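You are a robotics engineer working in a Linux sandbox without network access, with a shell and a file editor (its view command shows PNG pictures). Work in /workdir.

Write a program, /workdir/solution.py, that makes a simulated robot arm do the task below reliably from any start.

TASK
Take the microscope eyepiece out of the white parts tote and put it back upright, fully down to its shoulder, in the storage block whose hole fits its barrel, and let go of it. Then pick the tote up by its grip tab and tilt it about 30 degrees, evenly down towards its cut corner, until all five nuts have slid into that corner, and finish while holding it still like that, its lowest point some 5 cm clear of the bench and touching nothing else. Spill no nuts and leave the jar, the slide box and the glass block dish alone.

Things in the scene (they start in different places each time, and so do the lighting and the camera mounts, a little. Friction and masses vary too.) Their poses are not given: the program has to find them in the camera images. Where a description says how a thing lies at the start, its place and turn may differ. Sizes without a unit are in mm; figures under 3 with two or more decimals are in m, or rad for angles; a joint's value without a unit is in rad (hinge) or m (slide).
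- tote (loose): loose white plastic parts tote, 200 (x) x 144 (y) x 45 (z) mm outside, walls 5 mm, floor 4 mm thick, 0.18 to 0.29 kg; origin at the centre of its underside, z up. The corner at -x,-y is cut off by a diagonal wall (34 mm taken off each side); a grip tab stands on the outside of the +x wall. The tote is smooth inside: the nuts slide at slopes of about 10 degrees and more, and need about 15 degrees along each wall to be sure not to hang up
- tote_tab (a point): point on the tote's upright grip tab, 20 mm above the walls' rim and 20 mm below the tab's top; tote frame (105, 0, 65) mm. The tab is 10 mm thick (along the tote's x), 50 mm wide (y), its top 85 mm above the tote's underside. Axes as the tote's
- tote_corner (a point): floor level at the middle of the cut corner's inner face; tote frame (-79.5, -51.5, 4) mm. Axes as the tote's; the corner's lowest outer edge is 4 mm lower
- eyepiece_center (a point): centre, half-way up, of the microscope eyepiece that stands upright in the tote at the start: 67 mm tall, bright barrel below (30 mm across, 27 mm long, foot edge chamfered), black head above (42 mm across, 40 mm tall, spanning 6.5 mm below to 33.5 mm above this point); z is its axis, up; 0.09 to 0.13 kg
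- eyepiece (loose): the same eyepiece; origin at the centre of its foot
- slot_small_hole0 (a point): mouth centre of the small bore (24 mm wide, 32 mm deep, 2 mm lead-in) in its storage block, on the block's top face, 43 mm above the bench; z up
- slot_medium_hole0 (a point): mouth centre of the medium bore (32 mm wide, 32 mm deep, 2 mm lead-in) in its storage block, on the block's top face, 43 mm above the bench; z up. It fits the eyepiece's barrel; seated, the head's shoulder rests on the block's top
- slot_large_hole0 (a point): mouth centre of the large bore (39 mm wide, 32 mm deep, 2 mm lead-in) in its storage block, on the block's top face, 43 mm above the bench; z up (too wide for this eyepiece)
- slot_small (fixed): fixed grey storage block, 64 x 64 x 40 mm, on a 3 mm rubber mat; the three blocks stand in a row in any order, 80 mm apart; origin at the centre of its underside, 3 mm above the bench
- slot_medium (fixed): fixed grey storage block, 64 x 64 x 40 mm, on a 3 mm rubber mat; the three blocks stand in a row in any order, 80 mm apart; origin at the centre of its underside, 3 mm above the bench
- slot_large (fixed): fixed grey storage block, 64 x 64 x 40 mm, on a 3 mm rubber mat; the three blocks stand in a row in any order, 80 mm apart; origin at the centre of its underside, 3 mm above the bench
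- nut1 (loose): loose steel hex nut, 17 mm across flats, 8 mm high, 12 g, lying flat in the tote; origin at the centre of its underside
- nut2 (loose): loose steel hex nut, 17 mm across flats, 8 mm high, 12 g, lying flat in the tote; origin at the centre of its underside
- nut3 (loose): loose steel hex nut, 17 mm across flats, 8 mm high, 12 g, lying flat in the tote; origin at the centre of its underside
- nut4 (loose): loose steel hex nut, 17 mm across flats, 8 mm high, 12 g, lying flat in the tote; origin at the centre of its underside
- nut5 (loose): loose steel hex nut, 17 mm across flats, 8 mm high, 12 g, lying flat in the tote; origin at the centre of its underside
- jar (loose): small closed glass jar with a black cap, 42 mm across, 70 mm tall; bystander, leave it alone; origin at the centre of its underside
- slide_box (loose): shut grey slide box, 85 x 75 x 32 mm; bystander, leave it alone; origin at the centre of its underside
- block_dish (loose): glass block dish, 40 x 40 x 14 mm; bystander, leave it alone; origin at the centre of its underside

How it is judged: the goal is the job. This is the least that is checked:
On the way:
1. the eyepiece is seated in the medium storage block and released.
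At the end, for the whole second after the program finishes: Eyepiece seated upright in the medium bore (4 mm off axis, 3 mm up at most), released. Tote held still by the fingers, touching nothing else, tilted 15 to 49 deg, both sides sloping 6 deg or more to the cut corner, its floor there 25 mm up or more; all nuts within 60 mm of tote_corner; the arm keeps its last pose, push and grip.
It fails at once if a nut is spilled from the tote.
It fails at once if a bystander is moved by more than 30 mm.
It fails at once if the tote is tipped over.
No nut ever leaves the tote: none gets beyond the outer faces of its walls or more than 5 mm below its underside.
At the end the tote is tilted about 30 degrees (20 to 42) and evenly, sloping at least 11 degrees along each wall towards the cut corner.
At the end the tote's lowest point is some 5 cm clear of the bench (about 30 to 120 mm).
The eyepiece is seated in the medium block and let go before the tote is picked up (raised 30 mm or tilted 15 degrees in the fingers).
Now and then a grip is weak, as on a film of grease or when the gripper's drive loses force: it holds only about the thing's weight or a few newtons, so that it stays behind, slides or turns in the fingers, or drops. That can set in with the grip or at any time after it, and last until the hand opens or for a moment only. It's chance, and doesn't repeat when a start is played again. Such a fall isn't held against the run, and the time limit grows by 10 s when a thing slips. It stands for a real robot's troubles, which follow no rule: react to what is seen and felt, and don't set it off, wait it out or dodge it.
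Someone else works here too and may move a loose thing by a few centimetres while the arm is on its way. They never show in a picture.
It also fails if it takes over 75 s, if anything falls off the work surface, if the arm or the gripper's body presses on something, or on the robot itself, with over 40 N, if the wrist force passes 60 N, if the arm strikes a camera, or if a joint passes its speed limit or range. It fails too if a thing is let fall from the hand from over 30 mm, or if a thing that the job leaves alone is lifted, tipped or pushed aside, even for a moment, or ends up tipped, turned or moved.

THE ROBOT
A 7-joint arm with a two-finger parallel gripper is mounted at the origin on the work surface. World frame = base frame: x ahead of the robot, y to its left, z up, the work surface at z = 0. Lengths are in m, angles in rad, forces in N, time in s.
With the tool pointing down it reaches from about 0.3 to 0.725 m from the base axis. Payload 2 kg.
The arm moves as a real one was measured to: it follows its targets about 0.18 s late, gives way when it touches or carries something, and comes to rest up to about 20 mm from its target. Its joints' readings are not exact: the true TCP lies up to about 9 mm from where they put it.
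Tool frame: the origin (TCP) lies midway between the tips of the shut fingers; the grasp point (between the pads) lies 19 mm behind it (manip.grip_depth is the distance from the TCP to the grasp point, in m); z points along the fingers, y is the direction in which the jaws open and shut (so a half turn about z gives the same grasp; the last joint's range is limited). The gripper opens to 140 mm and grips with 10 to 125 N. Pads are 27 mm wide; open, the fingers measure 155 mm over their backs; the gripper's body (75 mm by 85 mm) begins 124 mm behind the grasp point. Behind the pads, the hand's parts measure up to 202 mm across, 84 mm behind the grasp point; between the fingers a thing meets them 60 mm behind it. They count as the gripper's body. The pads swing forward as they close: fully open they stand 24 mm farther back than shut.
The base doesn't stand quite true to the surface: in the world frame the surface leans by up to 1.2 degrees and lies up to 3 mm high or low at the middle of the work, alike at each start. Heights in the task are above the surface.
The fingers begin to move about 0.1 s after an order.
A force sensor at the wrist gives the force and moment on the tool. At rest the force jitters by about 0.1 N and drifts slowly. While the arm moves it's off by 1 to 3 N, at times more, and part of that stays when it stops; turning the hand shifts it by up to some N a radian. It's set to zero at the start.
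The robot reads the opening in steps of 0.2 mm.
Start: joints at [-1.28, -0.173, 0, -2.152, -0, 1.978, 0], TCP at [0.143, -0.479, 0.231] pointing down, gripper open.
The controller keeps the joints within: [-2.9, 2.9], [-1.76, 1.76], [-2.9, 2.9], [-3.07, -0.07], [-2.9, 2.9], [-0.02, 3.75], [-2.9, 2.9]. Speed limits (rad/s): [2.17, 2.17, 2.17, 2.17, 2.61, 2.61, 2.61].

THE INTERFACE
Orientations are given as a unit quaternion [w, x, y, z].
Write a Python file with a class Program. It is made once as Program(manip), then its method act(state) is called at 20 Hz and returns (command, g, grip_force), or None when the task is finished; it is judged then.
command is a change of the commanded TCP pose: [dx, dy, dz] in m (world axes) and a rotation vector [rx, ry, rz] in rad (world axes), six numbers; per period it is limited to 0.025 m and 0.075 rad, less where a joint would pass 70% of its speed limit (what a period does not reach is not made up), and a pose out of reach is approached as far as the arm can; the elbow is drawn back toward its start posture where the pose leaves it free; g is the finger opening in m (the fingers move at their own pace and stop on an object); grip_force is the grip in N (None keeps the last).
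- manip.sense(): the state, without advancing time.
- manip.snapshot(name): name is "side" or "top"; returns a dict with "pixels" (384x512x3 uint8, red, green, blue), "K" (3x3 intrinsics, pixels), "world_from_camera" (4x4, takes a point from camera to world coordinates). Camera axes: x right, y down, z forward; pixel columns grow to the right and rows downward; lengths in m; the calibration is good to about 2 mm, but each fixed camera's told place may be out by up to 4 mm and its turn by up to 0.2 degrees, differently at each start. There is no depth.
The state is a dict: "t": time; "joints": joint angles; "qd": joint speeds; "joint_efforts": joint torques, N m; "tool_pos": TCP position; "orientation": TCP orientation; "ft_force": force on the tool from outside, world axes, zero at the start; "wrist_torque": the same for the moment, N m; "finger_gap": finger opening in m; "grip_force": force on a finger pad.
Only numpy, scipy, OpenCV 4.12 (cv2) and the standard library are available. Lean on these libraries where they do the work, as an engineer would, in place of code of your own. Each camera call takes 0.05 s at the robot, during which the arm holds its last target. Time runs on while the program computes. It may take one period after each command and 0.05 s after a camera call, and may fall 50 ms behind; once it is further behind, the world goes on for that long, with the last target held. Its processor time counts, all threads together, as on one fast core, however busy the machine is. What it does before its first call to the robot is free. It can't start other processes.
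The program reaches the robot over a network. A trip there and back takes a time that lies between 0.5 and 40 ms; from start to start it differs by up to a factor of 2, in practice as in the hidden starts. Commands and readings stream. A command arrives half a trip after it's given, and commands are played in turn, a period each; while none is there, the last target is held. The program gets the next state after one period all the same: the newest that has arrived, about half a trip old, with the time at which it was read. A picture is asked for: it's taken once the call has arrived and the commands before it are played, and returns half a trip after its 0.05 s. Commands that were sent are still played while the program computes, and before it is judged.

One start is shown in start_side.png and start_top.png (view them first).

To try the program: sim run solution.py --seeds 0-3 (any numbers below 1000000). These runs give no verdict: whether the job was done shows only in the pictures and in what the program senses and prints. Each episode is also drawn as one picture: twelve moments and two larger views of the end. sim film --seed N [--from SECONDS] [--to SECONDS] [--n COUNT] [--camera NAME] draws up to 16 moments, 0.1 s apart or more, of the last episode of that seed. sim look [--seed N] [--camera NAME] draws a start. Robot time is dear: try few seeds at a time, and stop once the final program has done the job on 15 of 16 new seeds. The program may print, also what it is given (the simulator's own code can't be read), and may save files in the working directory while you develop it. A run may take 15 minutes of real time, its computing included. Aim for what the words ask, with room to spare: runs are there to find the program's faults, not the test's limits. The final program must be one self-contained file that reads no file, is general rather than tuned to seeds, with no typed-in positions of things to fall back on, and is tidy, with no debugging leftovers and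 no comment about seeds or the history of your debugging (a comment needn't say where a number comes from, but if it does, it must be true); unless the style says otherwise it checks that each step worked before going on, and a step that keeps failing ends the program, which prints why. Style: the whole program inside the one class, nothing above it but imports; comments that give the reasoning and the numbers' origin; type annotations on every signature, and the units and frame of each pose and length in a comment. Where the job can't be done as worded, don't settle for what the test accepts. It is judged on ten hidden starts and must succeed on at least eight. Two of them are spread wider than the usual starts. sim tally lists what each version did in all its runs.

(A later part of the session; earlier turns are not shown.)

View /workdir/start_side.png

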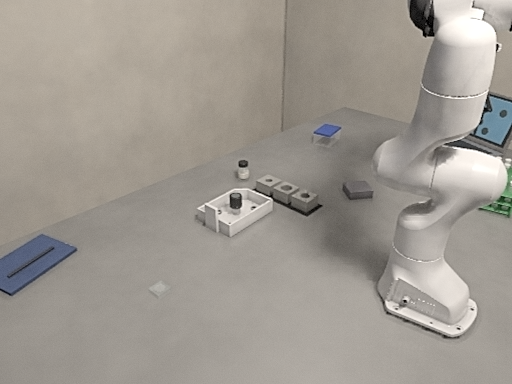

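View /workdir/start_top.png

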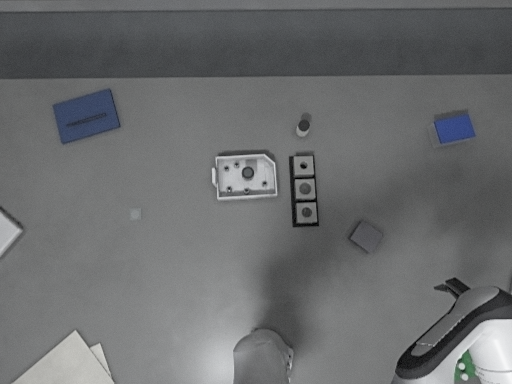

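```bash
cd /workdir; cat > ex1.py <<'E'
import numpy as np, pickle, time
from scipy.spatial.transform import Rotation as Rot
class Program:
    def __init__(s, manip):
        s.m=manip; s.g=None; s.log=[]; s.pics=[]; s.gap=0.14; s.tag=''
    def act(s, st):
        s.st=st
        if s.g is None:
            s.p=st['tool_pos'].copy(); s.R=Rot.from_quat(st['orientation'],scalar_first=True); s.g=s.run()
        try: c=next(s.g)
        except StopIteration:
            pickle.dump((s.log,s.pics),open('d/ex1_%d.pkl'%time.time_ns(),'wb')); return None
        s.log.append(dict(st,cp=s.p.copy(),cq=s.R.as_quat(),tag=s.tag))
        return c,s.gap,40.
    def to(s,p,R):
        c=np.r_[p-s.p,(R*s.R.inv()).as_rotvec()]; s.p=np.array(p); s.R=R; return c
    def move(s,p,yaw,T):
        R=Rot.from_euler('xz',[np.pi,yaw]); p0=s.p.copy(); R0=s.R; rv=(R*R0.inv()).as_rotvec(); n=int(T*20)
        for i in range(1,n+1):
            u=i/n; u=u*u*(3-2*u)
            yield s.to(p0+u*(np.array(p)-p0),Rot.from_rotvec(u*rv)*R0)
    def wait(s,T):
        for i in range(int(T*20)): yield np.zeros(6)
    def snap(s): s.pics.append(({c:s.m.snapshot(c) for c in('top','side')},s.st))
    def touch(s):
        f0=s.st['ft_force'][2]; s.tag='down'
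        while s.st['ft_force'][2]-f0<12 and s.p[2]>-0.04: yield s.to(s.p+[0,0,-0.001],s.R)
        s.tag='press'; yield from s.wait(0.6)
    def run(s):
        s.snap(); s.tag='m1'; s.gap=0.075
        yield from s.move([0.45,-0.2,0.2],0,2.0)
        yield from s.move([0.57,0.2,0.13],0.8,2.0); s.tag='w1'
        yield from s.wait(1.2); s.snap(); s.tag='m2'; s.gap=0
        yield from s.move([0.40,0.05,0.13],0.8,1.5)
        yield from s.move([0.40,0.05,0.03],0.8,1.0); s.tag='w2'
        yield from s.wait(1.0); s.snap()
        yield from s.touch(); s.tag='slide'
        yield from s.move(s.p+[0.02,0,0],0.8,1.5)
        yield from s.wait(.5); s.tag='up'
        yield from s.move(s.p+[0,0,0.06],0.8,1.0); yield from s.wait(.6); s.tag='steps'
        for d in ([0,1,0],[0,-1,0],[1,0,0],[-1,0,0]):
            for i in range(20): yield s.to(s.p+0.0005*np.array(d),s.R)
            yield from s.wait(.5)
        s.tag='m3'; s.gap=0.042
        yield from s.move([0.5,-0.15,0.14],-0.8,1.8); yield from s.wait(.8); s.snap()
E
sim run ex1.py --seeds 0-1; cat > a1.py <<'E'
import pickle,glob,numpy as np,cv2
from scipy.spatial.transform import Rotation as Rot
np.set_printoptions(precision=1,suppress=True,linewidth=200)
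fs=sorted(glob.glob('d/ex1*'))
for k,f in enumerate(fs):
    L,P=pickle.load(open(f,'rb'))
    for i,l in enumerate(L):
        if (k==0 and i%3==0) or (k==1 and l['tag'] in('press','w1','w2') and i%4==0):
            e=(Rot.from_quat(l['orientation'],scalar_first=True)*Rot.from_quat(l['cq']).inv()).as_rotvec()
            print('%.2f'%l['t'],l['tag'],l['tool_pos']*1e3,(l['tool_pos']-l['cp'])*1e3,np.degrees(e),l['ft_force'],l['wrist_torque']*100,'%.1f'%(l['finger_gap']*1e3))
    if k==0: cv2.imwrite('z.png',np.vstack([np.hstack([cv2.resize(p[0][c]['pixels'][40:330,100:420,::-1],None,fx=2,fy=2,interpolation=cv2.INTER_CUBIC) for p in P[1:]]) for c in('top','side')]))
E
python3 a1.py
```

View /workdir/z.png

```text
seed 0: ran (25.86 s)
  peaks (forces smoothed over 0.04 s; joint_speed as a share of its limit): {'wrist_N': 23.37, 'joint_speed': 0.38}
seed 1: ran (25.83 s)
  peaks (forces smoothed over 0.04 s; joint_speed as a share of its limit): {'wrist_N': 23.34, 'joint_speed': 0.38}
seed 0 drawn, picture: /workdir/pics/film_14_0.png
seed 1 drawn, picture: /workdir/pics/film_14_1.png
2 run
0.00 m1 [ 142.6 -476.6  228.7] [-0.6 -0.5  0.1] [ 0.   0.  -0.1] [0. 0. 0.] [-0.2 -0.1 -0.3] 139.9
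0.28 m1 [ 142.6 -476.6  228.7] [-8.6 -7.7  0.8] [ 0.   0.  -2.1] [ 0.1 -0.3 -0.2] [-0.3  0.1  0.4] 134.1
0.43 m1 [ 144.3 -475.4  228. ] [-23.2 -21.3   1.6] [ 0.1  0.1 -5.6] [-1.  -0.7  0.3] [-6.6 10.3 -1.1] 96.8
0.58 m1 [ 154.4 -468.6  225. ] [-36.2 -35.3   0.8] [ 0.4  0.3 -8.8] [-2.7 -0.6 -0.9] [-10.5  10.5  -1.8] 74.9
0.73 m1 [ 173.5 -453.4  221.7] [-45.5 -45.4   0.2] [  0.7   0.8 -11.2] [-2.1 -1.6 -0.2] [-11.5   5.2  -1.4] 74.9
0.88 m1 [ 198.7 -430.7  219.9] [-52.1 -51.5   1.3] [  0.8   1.2 -12.9] [-1.7 -1.3 -0.8] [-11.8   1.6  -0.2] 74.9
1.03 m1 [ 229.  -402.6  218.3] [-55.8 -53.9   2.9] [  0.8   1.4 -14. ] [-0.2  0.7  1.3] [-8.7  0.4 -0. ] 74.9
1.18 m1 [ 262. -372.  216.] [-57.2 -54.4   3.8] [  0.6   1.4 -14.5] [-0.  -0.9  0.2] [-6.9 -1.4  0.2] 74.9
1.33 m1 [ 295.9 -340.3  213. ] [-56.8 -52.8   3.9] [  0.4   1.4 -14.4] [-2.4  0.3 -0.6] [-7.6 -0.7 -0.2] 74.9
1.48 m1 [ 329.1 -308.8  210.1] [-54.5 -49.    3.9] [  0.2   1.3 -13.7] [0.4 0.5 0.6] [-8.6 -5.4  0.7] 74.9
1.63 m1 [ 359.  -278.3  208.8] [-51.4 -42.6   5. ] [ -0.2   1.1 -12.3] [-0.1  0.1  1.8] [-5.  -4.5  0.5] 74.9
1.78 m1 [ 384.4 -250.5  205.5] [-46.9 -33.7   3.8] [ -0.6   0.9 -10.3] [-2.8  1.  -0.8] [-2.3 -0.4  0.8] 74.9
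1.93 m1 [ 406.9 -227.3  202.3] [-38.2 -22.9   1.9] [-0.6  0.8 -7.7] [0.8 0.4 0.3] [-1.  -1.9  1.7] 74.9
2.08 m1 [ 425.5 -210.2  200.2] [-24.5 -10.2   0.2] [-0.4  0.7 -4.4] [-0.7  0.1 -0.1] [-2.7 -5.7  1. ] 74.9
2.23 m1 [ 437.4 -200.1  198.7] [-14.5  -6.5  -0.2] [-0.1  0.6 -2.6] [-0.5  0.6  0.1] [-5.3 -5.6  2. ] 74.9
2.38 m1 [ 442.2 -195.6  197.5] [-15.1 -19.9   1.8] [ 0.1  0.6 -3.5] [-1.1 -1.1 -0.5] [-15.4   0.6   0.5] 74.9
2.53 m1 [ 445.8 -187.6  196.3] [-19.7 -39.2   5.4] [ 0.2  0.7 -5.3] [-3.  -1.5  0.2] [-24.1   5.8   0.2] 74.9
2.68 m1 [ 453.7 -169.1  195. ] [-22.2 -55.5  10.1] [ 0.2  0.7 -6.9] [-1.2 -1.2 -0.7] [-24.    3.3   0.5] 74.9
2.83 m1 [ 464.  -140.6  191. ] [-24.  -67.1  13.2] [ 0.1  0.7 -7.9] [-0.6 -0.1  0.2] [-22.1   0.4   1.2] 74.9
2.98 m1 [ 475.2 -103.8  184.6] [-25.9 -73.9  14.4] [-0.1  0.7 -8.3] [-0.8 -2.5  0.7] [-20.2   1.3   1. ] 74.9
3.13 m1 [486.7 -61.9 177.1] [-27.8 -76.9  14.7] [-0.1  0.6 -8.4] [-1.  -0.6  0.2] [-18.1  -2.5   1. ] 74.9
3.28 m1 [496.5 -16.8 167.8] [-31.2 -76.   13.2] [ 0.1  0.4 -8.3] [-0.1 -1.5 -0.5] [-19.    0.9   1.8] 74.9
3.43 m1 [506.9  29.3 160.1] [-33.3 -71.4  12.7] [ 0.4  0.4 -8. ] [-1.2 -0.4  1.5] [-15.5   0.5   0.4] 74.9
3.58 m1 [518.4  71.5 153.6] [-32.8 -66.   12.6] [ 0.4  0.4 -7.2] [-1.  -0.8 -0.2] [-15.   -2.1   1.1] 74.9
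3.73 m1 [529.8 110.  147.1] [-30.5 -57.5  11.4] [ 0.3  0.4 -6.1] [-1.  -0.7  0.3] [-13.8  -4.    1.5] 74.9
3.88 m1 [540.4 143.7 140.7] [-26.3 -45.1   8.7] [ 0.3  0.4 -4.6] [ 0.2 -0.6 -0.3] [-13.8  -5.7   2. ] 74.9
4.03 m1 [549.7 171.9 135. ] [-20.1 -27.4   4.8] [ 0.5  0.4 -2.6] [-1.5  0.   0.7] [-13.   -6.8   1.6] 74.9
4.18 w1 [556.5 192.2 130.6] [-13.5  -7.8   0.6] [ 0.8  0.4 -0.6] [-0.4 -1.3 -0.1] [-8.7 -6.5  2. ] 74.9
4.33 w1 [560.6 200.1 128.1] [-9.4  0.1 -1.9] [0.9 0.4 0. ] [-1.1 -0.3 -0.3] [-13.3  -6.7   2. ] 74.9
4.48 w1 [563.  199.  127.5] [-7.  -1.  -2.5] [ 0.8  0.3 -0.1] [-1.  -0.7 -0.3] [-22.1  -4.1   1.9] 74.9
4.63 w1 [564.4 197.1 127.6] [-5.6 -2.9 -2.4] [ 0.6  0.2 -0.2] [-0.7 -0.8 -0.1] [-21.6  -3.7   0.1] 74.9
4.78 w1 [565.1 196.3 127.3] [-4.9 -3.7 -2.7] [ 0.4  0.1 -0.2] [-1.1 -0.9 -0.3] [-18.8  -4.1   2.2] 74.9
4.93 w1 [565.5 195.8 127. ] [-4.5 -4.2 -3. ] [ 0.1  0.  -0.2] [-0.8 -0.5  0. ] [-19.   -4.5   1.8] 74.9
5.08 w1 [565.9 195.1 126.7] [-4.1 -4.9 -3.3] [-0.1 -0.  -0.2] [-0.9 -0.9 -0.3] [-17.8  -3.8   1.3] 74.9
5.23 w1 [566.4 194.3 126.5] [-3.6 -5.7 -3.5] [-0.2 -0.1 -0.3] [-0.9 -1.1  0.1] [-16.7  -2.6   1.3] 74.9
5.52 m2 [567.1 193.1 126.1] [-0.7 -5.  -3.9] [-0.5 -0.2 -0.3] [-1.1 -1.   0.1] [-16.5  -3.4   1.1] 74.9
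5.67 m2 [567.2 192.9 126. ] [ 9.8  4.  -4. ] [-0.6 -0.2 -0.3] [-0.8 -0.7  0.1] [-15.4  -3.5  -0. ] 56.8
5.82 m2 [566.6 190.9 125.3] [26.5 17.2 -4.7] [-0.5 -0.  -0.3] [-0.1 -0.4  0.4] [ -7.4 -12.    1.2] 19.4
5.97 m2 [557.4 181.5 123.3] [39.2 27.2 -6.7] [-0.6  0.7 -0.3] [ 1.1 -0.3  1.2] [ -9.6 -13.    0.6] 0.0
6.12 m2 [540.5 165.4 122.8] [47.1 32.9 -7.2] [-0.7  1.2 -0.3] [-0.6 -0.1  0. ] [-11.9 -13.9   0.7] 0.0
6.27 m2 [518.3 145.4 123.8] [50.2 35.3 -6.2] [-0.8  1.3 -0.3] [-2.  -1.4  0. ] [-12.4 -11.9   1.3] 0.0
6.42 m2 [492.7 123.1 125.1] [48.6 34.2 -4.9] [-0.9  1.5 -0.2] [-2.3 -0.3 -0.9] [-14.   -9.2   1.3] 0.0
6.57 m2 [466.2 100.2 126. ] [42.8 29.5 -4. ] [-0.9  1.6 -0.2] [-2.3 -2.3 -0.4] [-14.4  -8.5   1. ] 0.0
6.72 m2 [441.4  78.7 126.5] [33.2 21.4 -3.5] [-1.   1.7 -0.3] [-0.  -2.   1.1] [-18.4  -5.8   2.3] 0.0
6.87 m2 [420.4  61.4 127. ] [19.8 11.  -3. ] [-1.   1.7 -0.3] [-0.9 -1.3  1.4] [-18.6  -3.    1.5] 0.0
7.02 m2 [405.4  50.7 127.5] [5.4 0.7 0.3] [-0.8  1.6 -0.3] [-1.6 -1.5  0.3] [-22.2  -1.4   0.8] 0.0
7.17 m2 [398.4  46.8 127.9] [-1.6 -3.2 13.5] [-0.7  1.3 -0.3] [-1.2 -0.6  1.2] [-18.7  -1.8   1. ] 0.0
7.32 m2 [397.6  46.5 123.7] [-2.4 -3.5 28.9] [-0.7  0.9 -0.3] [-0.4 -0.6  0.6] [-15.8  -8.1   1.7] 0.0
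7.47 m2 [396.8  46.3 111.9] [-3.2 -3.7 39.4] [-0.6  0.4 -0.3] [-1.5 -0.2  0.7] [-15.4  -3.9   2.1] 0.0
7.62 m2 [395.9  46.3  92.3] [-4.1 -3.7 40.7] [-0.5  0.2 -0.3] [-1.1 -0.9 -0.2] [-15.7  -2.7   1.8] 0.0
7.77 m2 [395.1  46.5  69.6] [-4.9 -3.5 33.5] [-0.4  0.3 -0.3] [-1.5 -0.4  0.1] [-15.7  -3.1   1.2] 0.0
7.92 m2 [394.4  46.9  49.1] [-5.6 -3.1 19.1] [-0.3  0.5 -0.3] [-1.2  0.9  0.6] [-16.2  -3.7   0.7] 0.0
8.07 w2 [393.9  47.2  35. ] [-6.1 -2.8  5. ] [-0.3  0.7 -0.3] [-1.3 -0.1 -0.8] [-17.5  -4.9   1.6] 0.0
8.22 w2 [393.6  47.1  29.7] [-6.4 -2.9 -0.3] [-0.3  0.9 -0.3] [-1.1 -0.8 -0.1] [-17.   -4.5   1.2] 0.0
8.37 w2 [393.9  46.9  29.5] [-6.1 -3.1 -0.5] [-0.2  0.9 -0.4] [-1.  -1.2  0.1] [-16.4  -6.    1.6] 0.0
8.52 w2 [394.   46.7  29.5] [-6.  -3.3 -0.5] [-0.2  0.9 -0.4] [-1.1 -0.8  0.1] [-16.5  -5.2   0.6] 0.0
8.67 w2 [394.1  46.5  29.5] [-5.9 -3.5 -0.5] [-0.2  0.9 -0.4] [-1.  -1.1 -0. ] [-16.   -5.1   1.8] 0.0
8.82 w2 [394.1  46.3  29.5] [-5.9 -3.7 -0.5] [-0.2  0.9 -0.5] [-1.1 -0.8 -0.2] [-17.   -4.2   1.6] 0.0
8.97 down [394.1  46.1  29.5] [-5.9 -3.9  0.5] [-0.2  0.9 -0.5] [-1.  -1.   0.2] [-16.7  -5.1   1.3] 0.0
9.26 down [394.2  46.1  29.5] [-5.8 -3.9  3.5] [-0.2  0.9 -0.5] [-1.1 -1.   0.1] [-16.7  -5.3   1.6] 0.0
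9.41 down [394.9  46.2  29.6] [-5.1 -3.8  6.6] [-0.2  0.7 -0.5] [-1.1 -0.8  0.5] [-16.6  -4.2   1.2] 0.0
9.56 down [395.6  46.4  28.2] [-4.4 -3.6  8.2] [-0.2  0.7 -0.5] [-0.6 -0.9  0.1] [-16.7  -4.8   1.1] 0.0
9.71 down [395.7  46.5  25.2] [-4.3 -3.5  8.2] [-0.1  0.7 -0.5] [-1.  -1.  -0.2] [-17.6  -4.7   1.2] 0.0
9.86 down [395.5  46.6  21.9] [-4.5 -3.4  7.9] [-0.1  0.7 -0.5] [-1.2 -1.   0.1] [-16.9  -3.8   0.8] 0.0
10.01 down [395.5  46.7  18.8] [-4.5 -3.3  7.8] [-0.1  0.7 -0.5] [-1.2 -0.6 -0.3] [-17.9  -4.    1. ] 0.0
10.16 down [395.6  46.8  15.8] [-4.4 -3.2  7.8] [-0.1  0.7 -0.5] [-0.9 -0.3 -0.2] [-16.   -5.5   1.5] 0.0
10.31 down [395.6  46.9  12.8] [-4.4 -3.1  7.8] [-0.1  0.7 -0.5] [-0.8 -1.3  0. ] [-16.4  -4.8   1.4] 0.0
10.46 down [395.6  47.    9.9] [-4.4 -3.   7.9] [-0.   0.7 -0.5] [-0.7 -0.7 -0.2] [-16.6  -5.9   0.7] 0.0
10.61 down [395.6  47.    6.9] [-4.4 -3.   7.9] [-0.   0.7 -0.5] [-0.8 -1.3  0. ] [-16.5  -5.7   1.5] 0.0
10.76 down [395.6  47.1   3.9] [-4.4 -2.9  7.9] [-0.   0.7 -0.5] [-1.2 -1.3  0.6] [-17.5  -4.    1. ] 0.0
10.91 down [395.7  47.2   1. ] [-4.3 -2.8  8. ] [ 0.   0.7 -0.5] [-0.3 -1.1  0.1] [-16.1  -5.4   1.2] 0.0
11.06 down [395.7  47.3  -2. ] [-4.3 -2.7  8. ] [ 0.   0.7 -0.6] [-0.5 -0.9  0.1] [-17.8  -4.7   1.9] 0.0
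11.21 down [396.   47.2  -4.3] [-4.  -2.8  8.7] [ 0.   0.7 -0.6] [-5.  -0.   6.4] [ 13.2 140.2  -1.1] -0.0
11.36 down [395.8  47.3  -4.4] [-4.2 -2.7 11.6] [ 0.   0.7 -0.6] [-4.7 -1.7  9.1] [-57.9 124.4   1.9] -0.0
11.51 down [395.8  47.2  -4.4] [-4.2 -2.8 14.6] [ 0.   0.7 -0.6] [-4.2 -1.1  9.5] [-32.3 114.1  -0.5] -0.0
11.66 press [395.8  47.2  -4.4] [-4.2 -2.8 15.6] [ 0.   0.7 -0.6] [-5.4 -1.5 13.4] [-43.5 157.   -0.4] -0.0
11.81 press [395.8  47.2  -4.4] [-4.2 -2.8 15.6] [ 0.   0.7 -0.6] [-5.8 -1.4 14.6] [-46.1 173.3  -0.7] -0.0
11.96 press [395.8  47.2  -4.4] [-4.2 -2.8 15.6] [ 0.   0.7 -0.6] [-5.7 -1.4 14.6] [-45.8 173.3  -1. ] -0.0
12.11 press [395.8  47.2  -4.4] [-4.2 -2.8 15.6] [ 0.   0.7 -0.6] [-5.7 -1.5 14.6] [-45.2 173.3   0.5] -0.0
12.26 slide [395.8  47.2  -4.4] [-4.4 -2.8 15.6] [ 0.   0.7 -0.6] [-5.7 -1.4 14.5] [-47.5 173.1   0.5] -0.0
12.41 slide [395.8  47.2  -4.4] [-5.6 -2.8 15.6] [ 0.1  0.7 -0.6] [-6.  -1.4 14.5] [-46.6 173.6   1.3] -0.0
12.56 slide [395.8  47.2  -4.4] [-7.7 -2.8 15.6] [ 0.1  0.7 -0.6] [-5.9 -1.4 14.5] [-43.5 175.8   0.2] -0.0
12.71 slide [395.9  47.2  -4.4] [-10.2  -2.8  15.6] [ 0.1  0.7 -0.6] [-5.9 -1.2 14.6] [-40.  180.2  -0.9] -0.0
12.86 slide [395.9  47.2  -4.4] [-13.1  -2.8  15.6] [ 0.1  0.7 -0.6] [-6.2 -1.2 14.4] [-37.  187.1   0.3] -0.0
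13.01 slide [396.   47.2  -4.4] [-16.   -2.8  15.6] [ 0.1  0.6 -0.6] [-6.9 -1.3 14.3] [-35.2 218.4  -0.6] -0.0
13.16 slide [396.2  47.2  -4.4] [-18.7  -2.8  15.6] [ 0.1  0.6 -0.6] [-9.2 -1.3 16.4] [-37.6 294.9  -1. ] -0.0
13.31 slide [396.3  47.2  -4.4] [-20.9  -2.8  15.6] [ 0.1  0.6 -0.6] [-11.   -1.3  17.9] [-40.9 360.9  -2.1] -0.0
13.46 slide [396.4  47.2  -4.4] [-22.6  -2.8  15.6] [ 0.1  0.6 -0.6] [-12.4  -1.3  19. ] [-45.6 405.6  -1. ] -0.0
13.61 slide [396.5  47.1  -4.4] [-23.5  -2.9  15.6] [ 0.1  0.8 -0.6] [-13.   -1.4  19.6] [-49.1 427.   -2. ] -0.0
13.76 slide [396.5  47.1  -4.4] [-23.5  -2.9  15.6] [ 0.   0.9 -0.6] [-13.3  -1.4  19.6] [-39.9 439.7   0.2] -0.0
13.91 slide [396.6  47.   -4.4] [-23.4  -3.   15.6] [ 0.   1.  -0.6] [-13.4  -1.4  19.8] [-40.1 439.8   0.2] -0.0
14.06 slide [396.6  47.   -4.4] [-23.4  -3.   15.6] [ 0.   1.  -0.6] [-13.4  -1.4  19.8] [-42.4 439.3   0.6] -0.0
14.21 up [396.6  47.   -4.4] [-23.4  -3.   15.2] [ 0.   1.  -0.6] [-13.4  -1.5  20. ] [-43.1 440.2   0.8] -0.0
14.36 up [396.5  47.   -4.4] [-23.5  -3.    9.4] [ 0.   1.  -0.6] [-13.3  -1.4  19.2] [-41.2 433.7   0.2] -0.0
14.51 up [396.5  47.1  -4.3] [-23.5  -2.9  -1.2] [ 0.   1.  -0.6] [-11.3  -1.   13.9] [-31.5 365.5   1.7] -0.0
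14.66 up [399.2  47.4  -3.5] [-20.8  -2.6 -13.5] [ 0.   0.9 -0.6] [-2.5 -1.  -0.6] [-17.4  10.2   2.1] -0.0
14.81 up [412.2  48.    2. ] [ -7.8  -2.  -21.1] [ 0.2 -0.1 -0.7] [-0.3 -0.2  1.1] [-18.   -8.5   0.5] -0.0
14.96 up [419.3  48.4   8.4] [ -0.7  -1.6 -25.4] [ 0.2 -0.3 -0.7] [-1. -1. -0.] [-18.3  -4.7   0.8] -0.0
15.11 up [421.3  48.6  17.9] [  1.3  -1.4 -21.7] [ 0.2 -0.2 -0.7] [-1.  -0.2  0.3] [-17.8  -2.1   1.9] -0.0
15.26 up [422.1  48.6  28.3] [  2.1  -1.4 -11.7] [ 0.2 -0.4 -0.7] [-1.  -0.9 -0.1] [-17.5  -3.1   0.4] -0.0
15.41 up [422.4  48.6  34.5] [ 2.4 -1.4 -5.5] [ 0.2 -0.5 -0.7] [-0.8 -1.2  0.7] [-18.6  -0.1   1.1] -0.0
15.56 up [422.4  48.6  35.5] [ 2.4 -1.4 -4.5] [ 0.2 -0.6 -0.7] [-1.1 -1.2 -0.2] [-18.8   2.    1.1] -0.0
15.71 up [422.3  48.6  35.5] [ 2.3 -1.4 -4.5] [ 0.2 -0.5 -0.7] [-0.7 -0.7 -0. ] [-17.6  -0.8   1.2] -0.0
15.86 steps [422.3  48.6  35.5] [ 2.3 -2.4 -4.5] [ 0.2 -0.5 -0.7] [-0.9 -0.9 -0.2] [-17.5  -0.1   1.7] -0.0
16.01 steps [422.3  48.6  35.5] [ 2.3 -3.9 -4.5] [ 0.2 -0.5 -0.7] [-0.8 -0.8 -0.1] [-19.6  -0.2   0.9] -0.0
16.16 steps [422.2  49.2  35.5] [ 2.2 -4.8 -4.5] [ 0.2 -0.5 -0.6] [-0.8 -0.8 -0.1] [-18.7  -0.6   0.9] -0.0
16.31 steps [422.1  50.3  35.5] [ 2.1 -5.2 -4.5] [ 0.2 -0.5 -0.4] [-0.9 -1.3 -0. ] [-18.   -0.    1.1] -0.0
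16.46 steps [421.9  51.5  35.5] [ 1.9 -5.5 -4.5] [ 0.2 -0.5 -0.3] [-1.  -1.1  0.1] [-17.7   0.    0.3] -0.0
16.61 steps [421.8  52.6  35.5] [ 1.8 -5.9 -4.5] [ 0.2 -0.5 -0.1] [-0.7 -0.9 -0.2] [-18.5  -1.    0.7] -0.0
16.76 steps [421.6  53.7  35.5] [ 1.6 -6.3 -4.5] [ 0.2 -0.5  0. ] [-1.  -0.6 -0. ] [-19.1  -0.2   0.9] -0.0
16.91 steps [421.5  54.8  35.5] [ 1.5 -5.2 -4.5] [ 0.2 -0.5  0.2] [-0.5 -1.1 -0. ] [-18.4  -0.4   1.1] -0.0
17.06 steps [421.4  55.6  35.5] [ 1.4 -4.4 -4.5] [ 0.2 -0.5  0.3] [-0.7 -1.   0.2] [-16.8  -1.    0.8] -0.0
17.21 steps [421.4  55.8  35.5] [ 1.4 -4.2 -4.5] [ 0.2 -0.5  0.3] [-0.7 -1.  -0.1] [-19.2  -0.8   1.5] -0.0
17.36 steps [421.4  55.8  35.5] [ 1.4 -3.2 -4.5] [ 0.2 -0.5  0.3] [-0.9 -1.1  0. ] [-18.4   0.1   1.1] -0.0
17.51 steps [421.4  55.8  35.5] [ 1.4 -1.7 -4.5] [ 0.2 -0.5  0.3] [-0.8 -1.2  0. ] [-19.5  -1.8   1.1] -0.0
17.66 steps [421.4  55.8  35.5] [ 1.4 -0.2 -4.5] [ 0.2 -0.5  0.3] [-0.8 -1.   0. ] [-19.   -0.5   0.5] -0.0
17.81 steps [421.4  55.5  35.5] [ 1.4  1.  -4.5] [ 0.2 -0.5  0.3] [-0.9 -0.9 -0. ] [-16.3  -0.2   0.5] -0.0
17.96 steps [421.5  54.5  35.5] [ 1.5  1.5 -4.5] [ 0.2 -0.5  0.1] [-0.9 -0.5  0.2] [-18.3  -0.4   2.3] -0.0
18.11 steps [421.7  53.4  35.5] [ 1.7  1.9 -4.5] [ 0.2 -0.5 -0. ] [-0.8 -0.7 -0. ] [-17.7  -1.4   1.3] -0.0
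18.26 steps [421.8  52.4  35.5] [ 1.8  2.4 -4.5] [ 0.3 -0.5 -0.2] [-0.9 -1.  -0.1] [-18.2  -0.8   1.1] -0.0
18.41 steps [421.9  51.4  35.5] [ 1.9  1.4 -4.5] [ 0.3 -0.5 -0.3] [-0.9 -1.   0.2] [-18.9  -0.9   1.3] -0.0
18.56 steps [422.   50.8  35.5] [ 2.   0.8 -4.5] [ 0.3 -0.5 -0.4] [-1.1 -0.9  0.3] [-19.4  -0.7   1.5] -0.0
18.71 steps [422.   50.7  35.5] [ 2.   0.7 -4.5] [ 0.3 -0.5 -0.4] [-0.8 -0.7  0.2] [-18.5  -0.5   1. ] -0.0
18.86 steps [422.   50.7  35.5] [ 1.   0.7 -4.5] [ 0.3 -0.5 -0.4] [-0.8 -0.7  0.2] [-17.8   0.    1.5] -0.0
19.01 steps [422.   50.7  35.5] [-0.5  0.7 -4.5] [ 0.3 -0.5 -0.4] [-0.8 -0.8 -0.1] [-19.2  -1.7   1.1] -0.0
19.16 steps [422.   50.7  35.5] [-2.   0.7 -4.5] [ 0.3 -0.5 -0.4] [-0.8 -0.9  0.1] [-18.4  -0.6   1.1] -0.0
19.31 steps [422.2  50.7  35.6] [-3.3  0.7 -4.4] [ 0.3 -0.6 -0.4] [-1.1 -0.9 -0.1] [-18.    0.4   1.3] -0.0
19.46 steps [423.3  50.8  36.3] [-3.7  0.8 -3.7] [ 0.3 -0.6 -0.4] [-1.1 -0.7 -0.1] [-18.3   0.1   0.7] -0.0
19.61 steps [424.7  50.9  37.1] [-3.8  0.9 -2.9] [ 0.3 -0.8 -0.5] [-0.6 -0.4 -0.3] [-16.8  -0.5   0.9] -0.0
19.76 steps [425.8  50.9  38. ] [-4.2  0.9 -2. ] [ 0.3 -0.8 -0.5] [-1.  -0.8 -0.1] [-17.1   1.    2.2] -0.0
19.91 steps [427.   51.   38.9] [-3.   1.  -1.1] [ 0.3 -0.9 -0.5] [-1. -1. -0.] [-18.1   1.1   0.7] -0.0
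20.06 steps [427.8  51.   39.3] [-2.2  1.  -0.7] [ 0.3 -0.9 -0.5] [-0.7 -0.8 -0.1] [-17.5   1.4   0.9] -0.0
20.21 steps [428.   51.1  39.2] [-2.   1.1 -0.8] [ 0.3 -0.9 -0.5] [-0.9 -0.6 -0. ] [-17.8   1.5   1.6] -0.0
20.36 steps [427.9  51.   39. ] [-1.1  1.  -1. ] [ 0.3 -0.9 -0.5] [-1.  -0.6 -0. ] [-18.    0.9   1. ] -0.0
20.51 steps [427.8  51.   39. ] [ 0.3  1.  -1. ] [ 0.3 -0.9 -0.5] [-0.9 -0.7 -0.1] [-18.7  -0.2   1.6] -0.0
20.66 steps [427.6  51.   39. ] [ 1.6  1.  -1. ] [ 0.3 -0.9 -0.5] [-0.8 -0.8 -0.3] [-18.2  -0.2   1.7] -0.0
20.81 steps [427.2  51.   38.9] [ 2.7  1.  -1.1] [ 0.3 -0.8 -0.5] [-1.  -0.8 -0. ] [-18.2   0.9   1.2] -0.0
20.96 steps [426.9  50.9  38.8] [ 3.9  0.9 -1.2] [ 0.3 -0.7 -0.5] [-0.7 -0.8 -0. ] [-18.   -0.6   1.5] -0.0
21.11 steps [426.6  50.9  38.7] [ 5.1  0.9 -1.3] [ 0.3 -0.7 -0.5] [-0.6 -0.9  0.2] [-18.9  -0.4   1.9] -0.0
21.26 steps [426.   50.8  38.4] [ 6.   0.8 -1.6] [ 0.3 -0.6 -0.5] [-0.5 -0.9  0.2] [-17.4  -1.2   1.2] -0.0
21.41 steps [424.7  50.7  37.6] [ 4.7  0.7 -2.4] [ 0.3 -0.5 -0.5] [-0.9 -0.2  0.3] [-18.1  -1.5   0.4] -0.0
21.56 steps [423.7  50.6  37. ] [ 3.7  0.6 -3. ] [ 0.3 -0.4 -0.5] [-0.9 -0.6 -0.2] [-17.8  -0.7   0.9] -0.0
21.71 steps [423.6  50.6  36.9] [ 3.6  0.6 -3.1] [ 0.3 -0.4 -0.5] [-0.7 -0.7 -0.3] [-17.6  -2.7   1.2] -0.0
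21.86 m3 [423.6  50.6  36.9] [ 2.9  2.3 -4. ] [ 0.3 -0.4  0.3] [-0.7 -0.8 -0.1] [-17.8  -0.8   1. ] -0.0
22.01 m3 [423.6  50.5  36.9] [-0.6 11.  -8.4] [ 0.3 -0.4  4.3] [-0.7 -0.3 -0. ] [-14.3  -0.7   1.3] 18.1
22.16 m3 [424.   47.3  37. ] [ -6.1  22.6 -15.6] [ 0.3 -0.4  9.9] [-1.6  0.4 -0.9] [-10.1  -0.    3.6] 42.0
22.31 m3 [426.1  37.   39.7] [-11.8  31.6 -22.6] [ 0.3 -0.4 14.2] [-0.8  0.5 -0.2] [-10.3   4.7   2.7] 42.0
22.46 m3 [432.4  20.7  47.7] [-14.5  37.9 -25.9] [ 0.3 -0.5 17.4] [-1.8  1.  -0.5] [-12.3   3.3   2.8] 42.0
22.61 m3 [441.2   0.2  58.8] [-15.5  41.9 -27.1] [ 0.4 -0.6 19.4] [-3.3 -0.6  1. ] [-13.1   3.4   0.8] 42.0
22.76 m3 [450.7 -22.7  71.3] [-15.9  43.9 -27. ] [ 0.4 -0.8 20.3] [-1.5 -0.4  0.9] [-12.7   3.3   1.5] 42.0
22.91 m3 [460.  -46.9  85.5] [-16.2  43.7 -24.8] [ 0.4 -1.  20.1] [-1.4  0.5  1.8] [-13.2   5.    1. ] 42.0
23.06 m3 [468.6 -71.  100.7] [-16.3  41.3 -20.5] [ 0.4 -1.3 18.8] [-2.2 -0.8  1.7] [-12.9   6.7  -0.2] 42.0
23.21 m3 [477.2 -93.9 114. ] [-14.9  36.4 -16.1] [ 0.3 -1.4 16.4] [-1.4  0.8  0.4] [-10.4   6.9   0.1] 42.0
23.36 m3 [ 485.3 -114.3  124.2] [-12.   28.8 -12.3] [ 0.3 -1.4 12.9] [-0.2  0.6  0.1] [-12.4   7.4  -0.7] 42.0
23.51 m3 [ 492.2 -130.9  131.6] [-7.6 18.6 -8.1] [ 0.3 -1.3  8.3] [-0.7  1.6 -0.3] [-11.3   4.8  -0.7] 42.0
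23.66 m3 [ 497.2 -142.1  136.3] [-2.8  7.9 -3.7] [ 0.2 -1.2  3.5] [-1.2 -0.5 -0.4] [-12.    4.4  -1. ] 42.0
23.81 m3 [ 499.8 -146.9  137.7] [-0.2  3.1 -2.3] [ 0.2 -1.1  1.4] [ 0.2  0.  -0. ] [-8.8  3.4 -0.3] 42.0
23.96 m3 [ 500.2 -147.5  137.3] [ 0.2  2.5 -2.7] [ 0.2 -1.   0.9] [ 0.1  0.3 -0.2] [-4.5  5.4  0.3] 42.0
24.11 m3 [ 500.  -147.5  137. ] [-0.   2.5 -3. ] [ 0.2 -1.   0.7] [-0.2  0.5 -0.1] [-5.2  5.6 -0.2] 42.0
24.26 m3 [ 499.8 -147.9  137. ] [-0.2  2.1 -3. ] [ 0.2 -1.   0.7] [ 0.   0.2 -0.2] [-4.9  4.2 -1. ] 42.0
4.12 w1 [554.5 186.6 131.9] [-15.5 -13.4   1.9] [ 0.7  0.4 -1.1] [-0.1  1.4  0.1] [ -5.1 -10.4   1.9] 74.9
4.33 w1 [560.6 200.1 128.1] [-9.4  0.1 -1.9] [0.9 0.4 0. ] [ 0.2  1.5 -0.2] [ -8.8 -10.5   1.4] 74.9
4.53 w1 [563.6 198.2 127.6] [-6.4 -1.8 -2.4] [ 0.7  0.2 -0.1] [0.6 1.  0.1] [-19.1  -7.7   0.5] 74.9
4.72 w1 [564.9 196.5 127.4] [-5.1 -3.5 -2.6] [ 0.4  0.1 -0.2] [0.  0.9 0.2] [-17.4  -7.5   1.3] 74.9
4.92 w1 [565.5 195.8 127. ] [-4.5 -4.2 -3. ] [ 0.1  0.  -0.2] [-0.2  1.1 -0.1] [-15.5  -6.9   0.5] 74.9
5.12 w1 [566.1 194.8 126.6] [-3.9 -5.2 -3.4] [-0.1 -0.  -0.2] [0.1 0.9 0.3] [-14.3  -7.3   2.1] 74.9
8.06 w2 [393.9  47.2  35. ] [-6.1 -2.8  5. ] [-0.3  0.7 -0.3] [-0.9  2.2 -0.6] [-12.2  -7.7   0.8] 0.0
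8.26 w2 [393.6  47.   29.4] [-6.4 -3.  -0.6] [-0.3  0.9 -0.4] [-0.1  0.9 -0.3] [-13.8  -8.8   0.7] 0.0
8.46 w2 [394.   46.8  29.5] [-6.  -3.2 -0.5] [-0.2  0.9 -0.4] [-0.1  0.9  0.1] [-13.2 -10.3   1.4] 0.0
8.66 w2 [394.1  46.5  29.5] [-5.9 -3.5 -0.5] [-0.2  0.9 -0.5] [-0.3  0.9  0. ] [-13.4  -9.    1.1] 0.0
8.86 w2 [394.1  46.3  29.5] [-5.9 -3.7 -0.5] [-0.2  0.9 -0.5] [-0.2  0.8  0.1] [-13.   -9.    2.3] 0.0
11.59 press [395.8  47.2  -4.4] [-4.2 -2.8 15.6] [ 0.   0.7 -0.6] [-4.1  0.2 12.3] [-37.2 139.6  -0.5] -0.0
11.79 press [395.8  47.2  -4.4] [-4.2 -2.8 15.6] [ 0.   0.7 -0.6] [-4.8  0.1 14.7] [-43.3 169.7  -0.2] -0.0
11.99 press [395.8  47.2  -4.4] [-4.2 -2.8 15.6] [ 0.   0.7 -0.6] [-4.6 -0.  14.9] [-43.1 169.9  -0.9] -0.0
```

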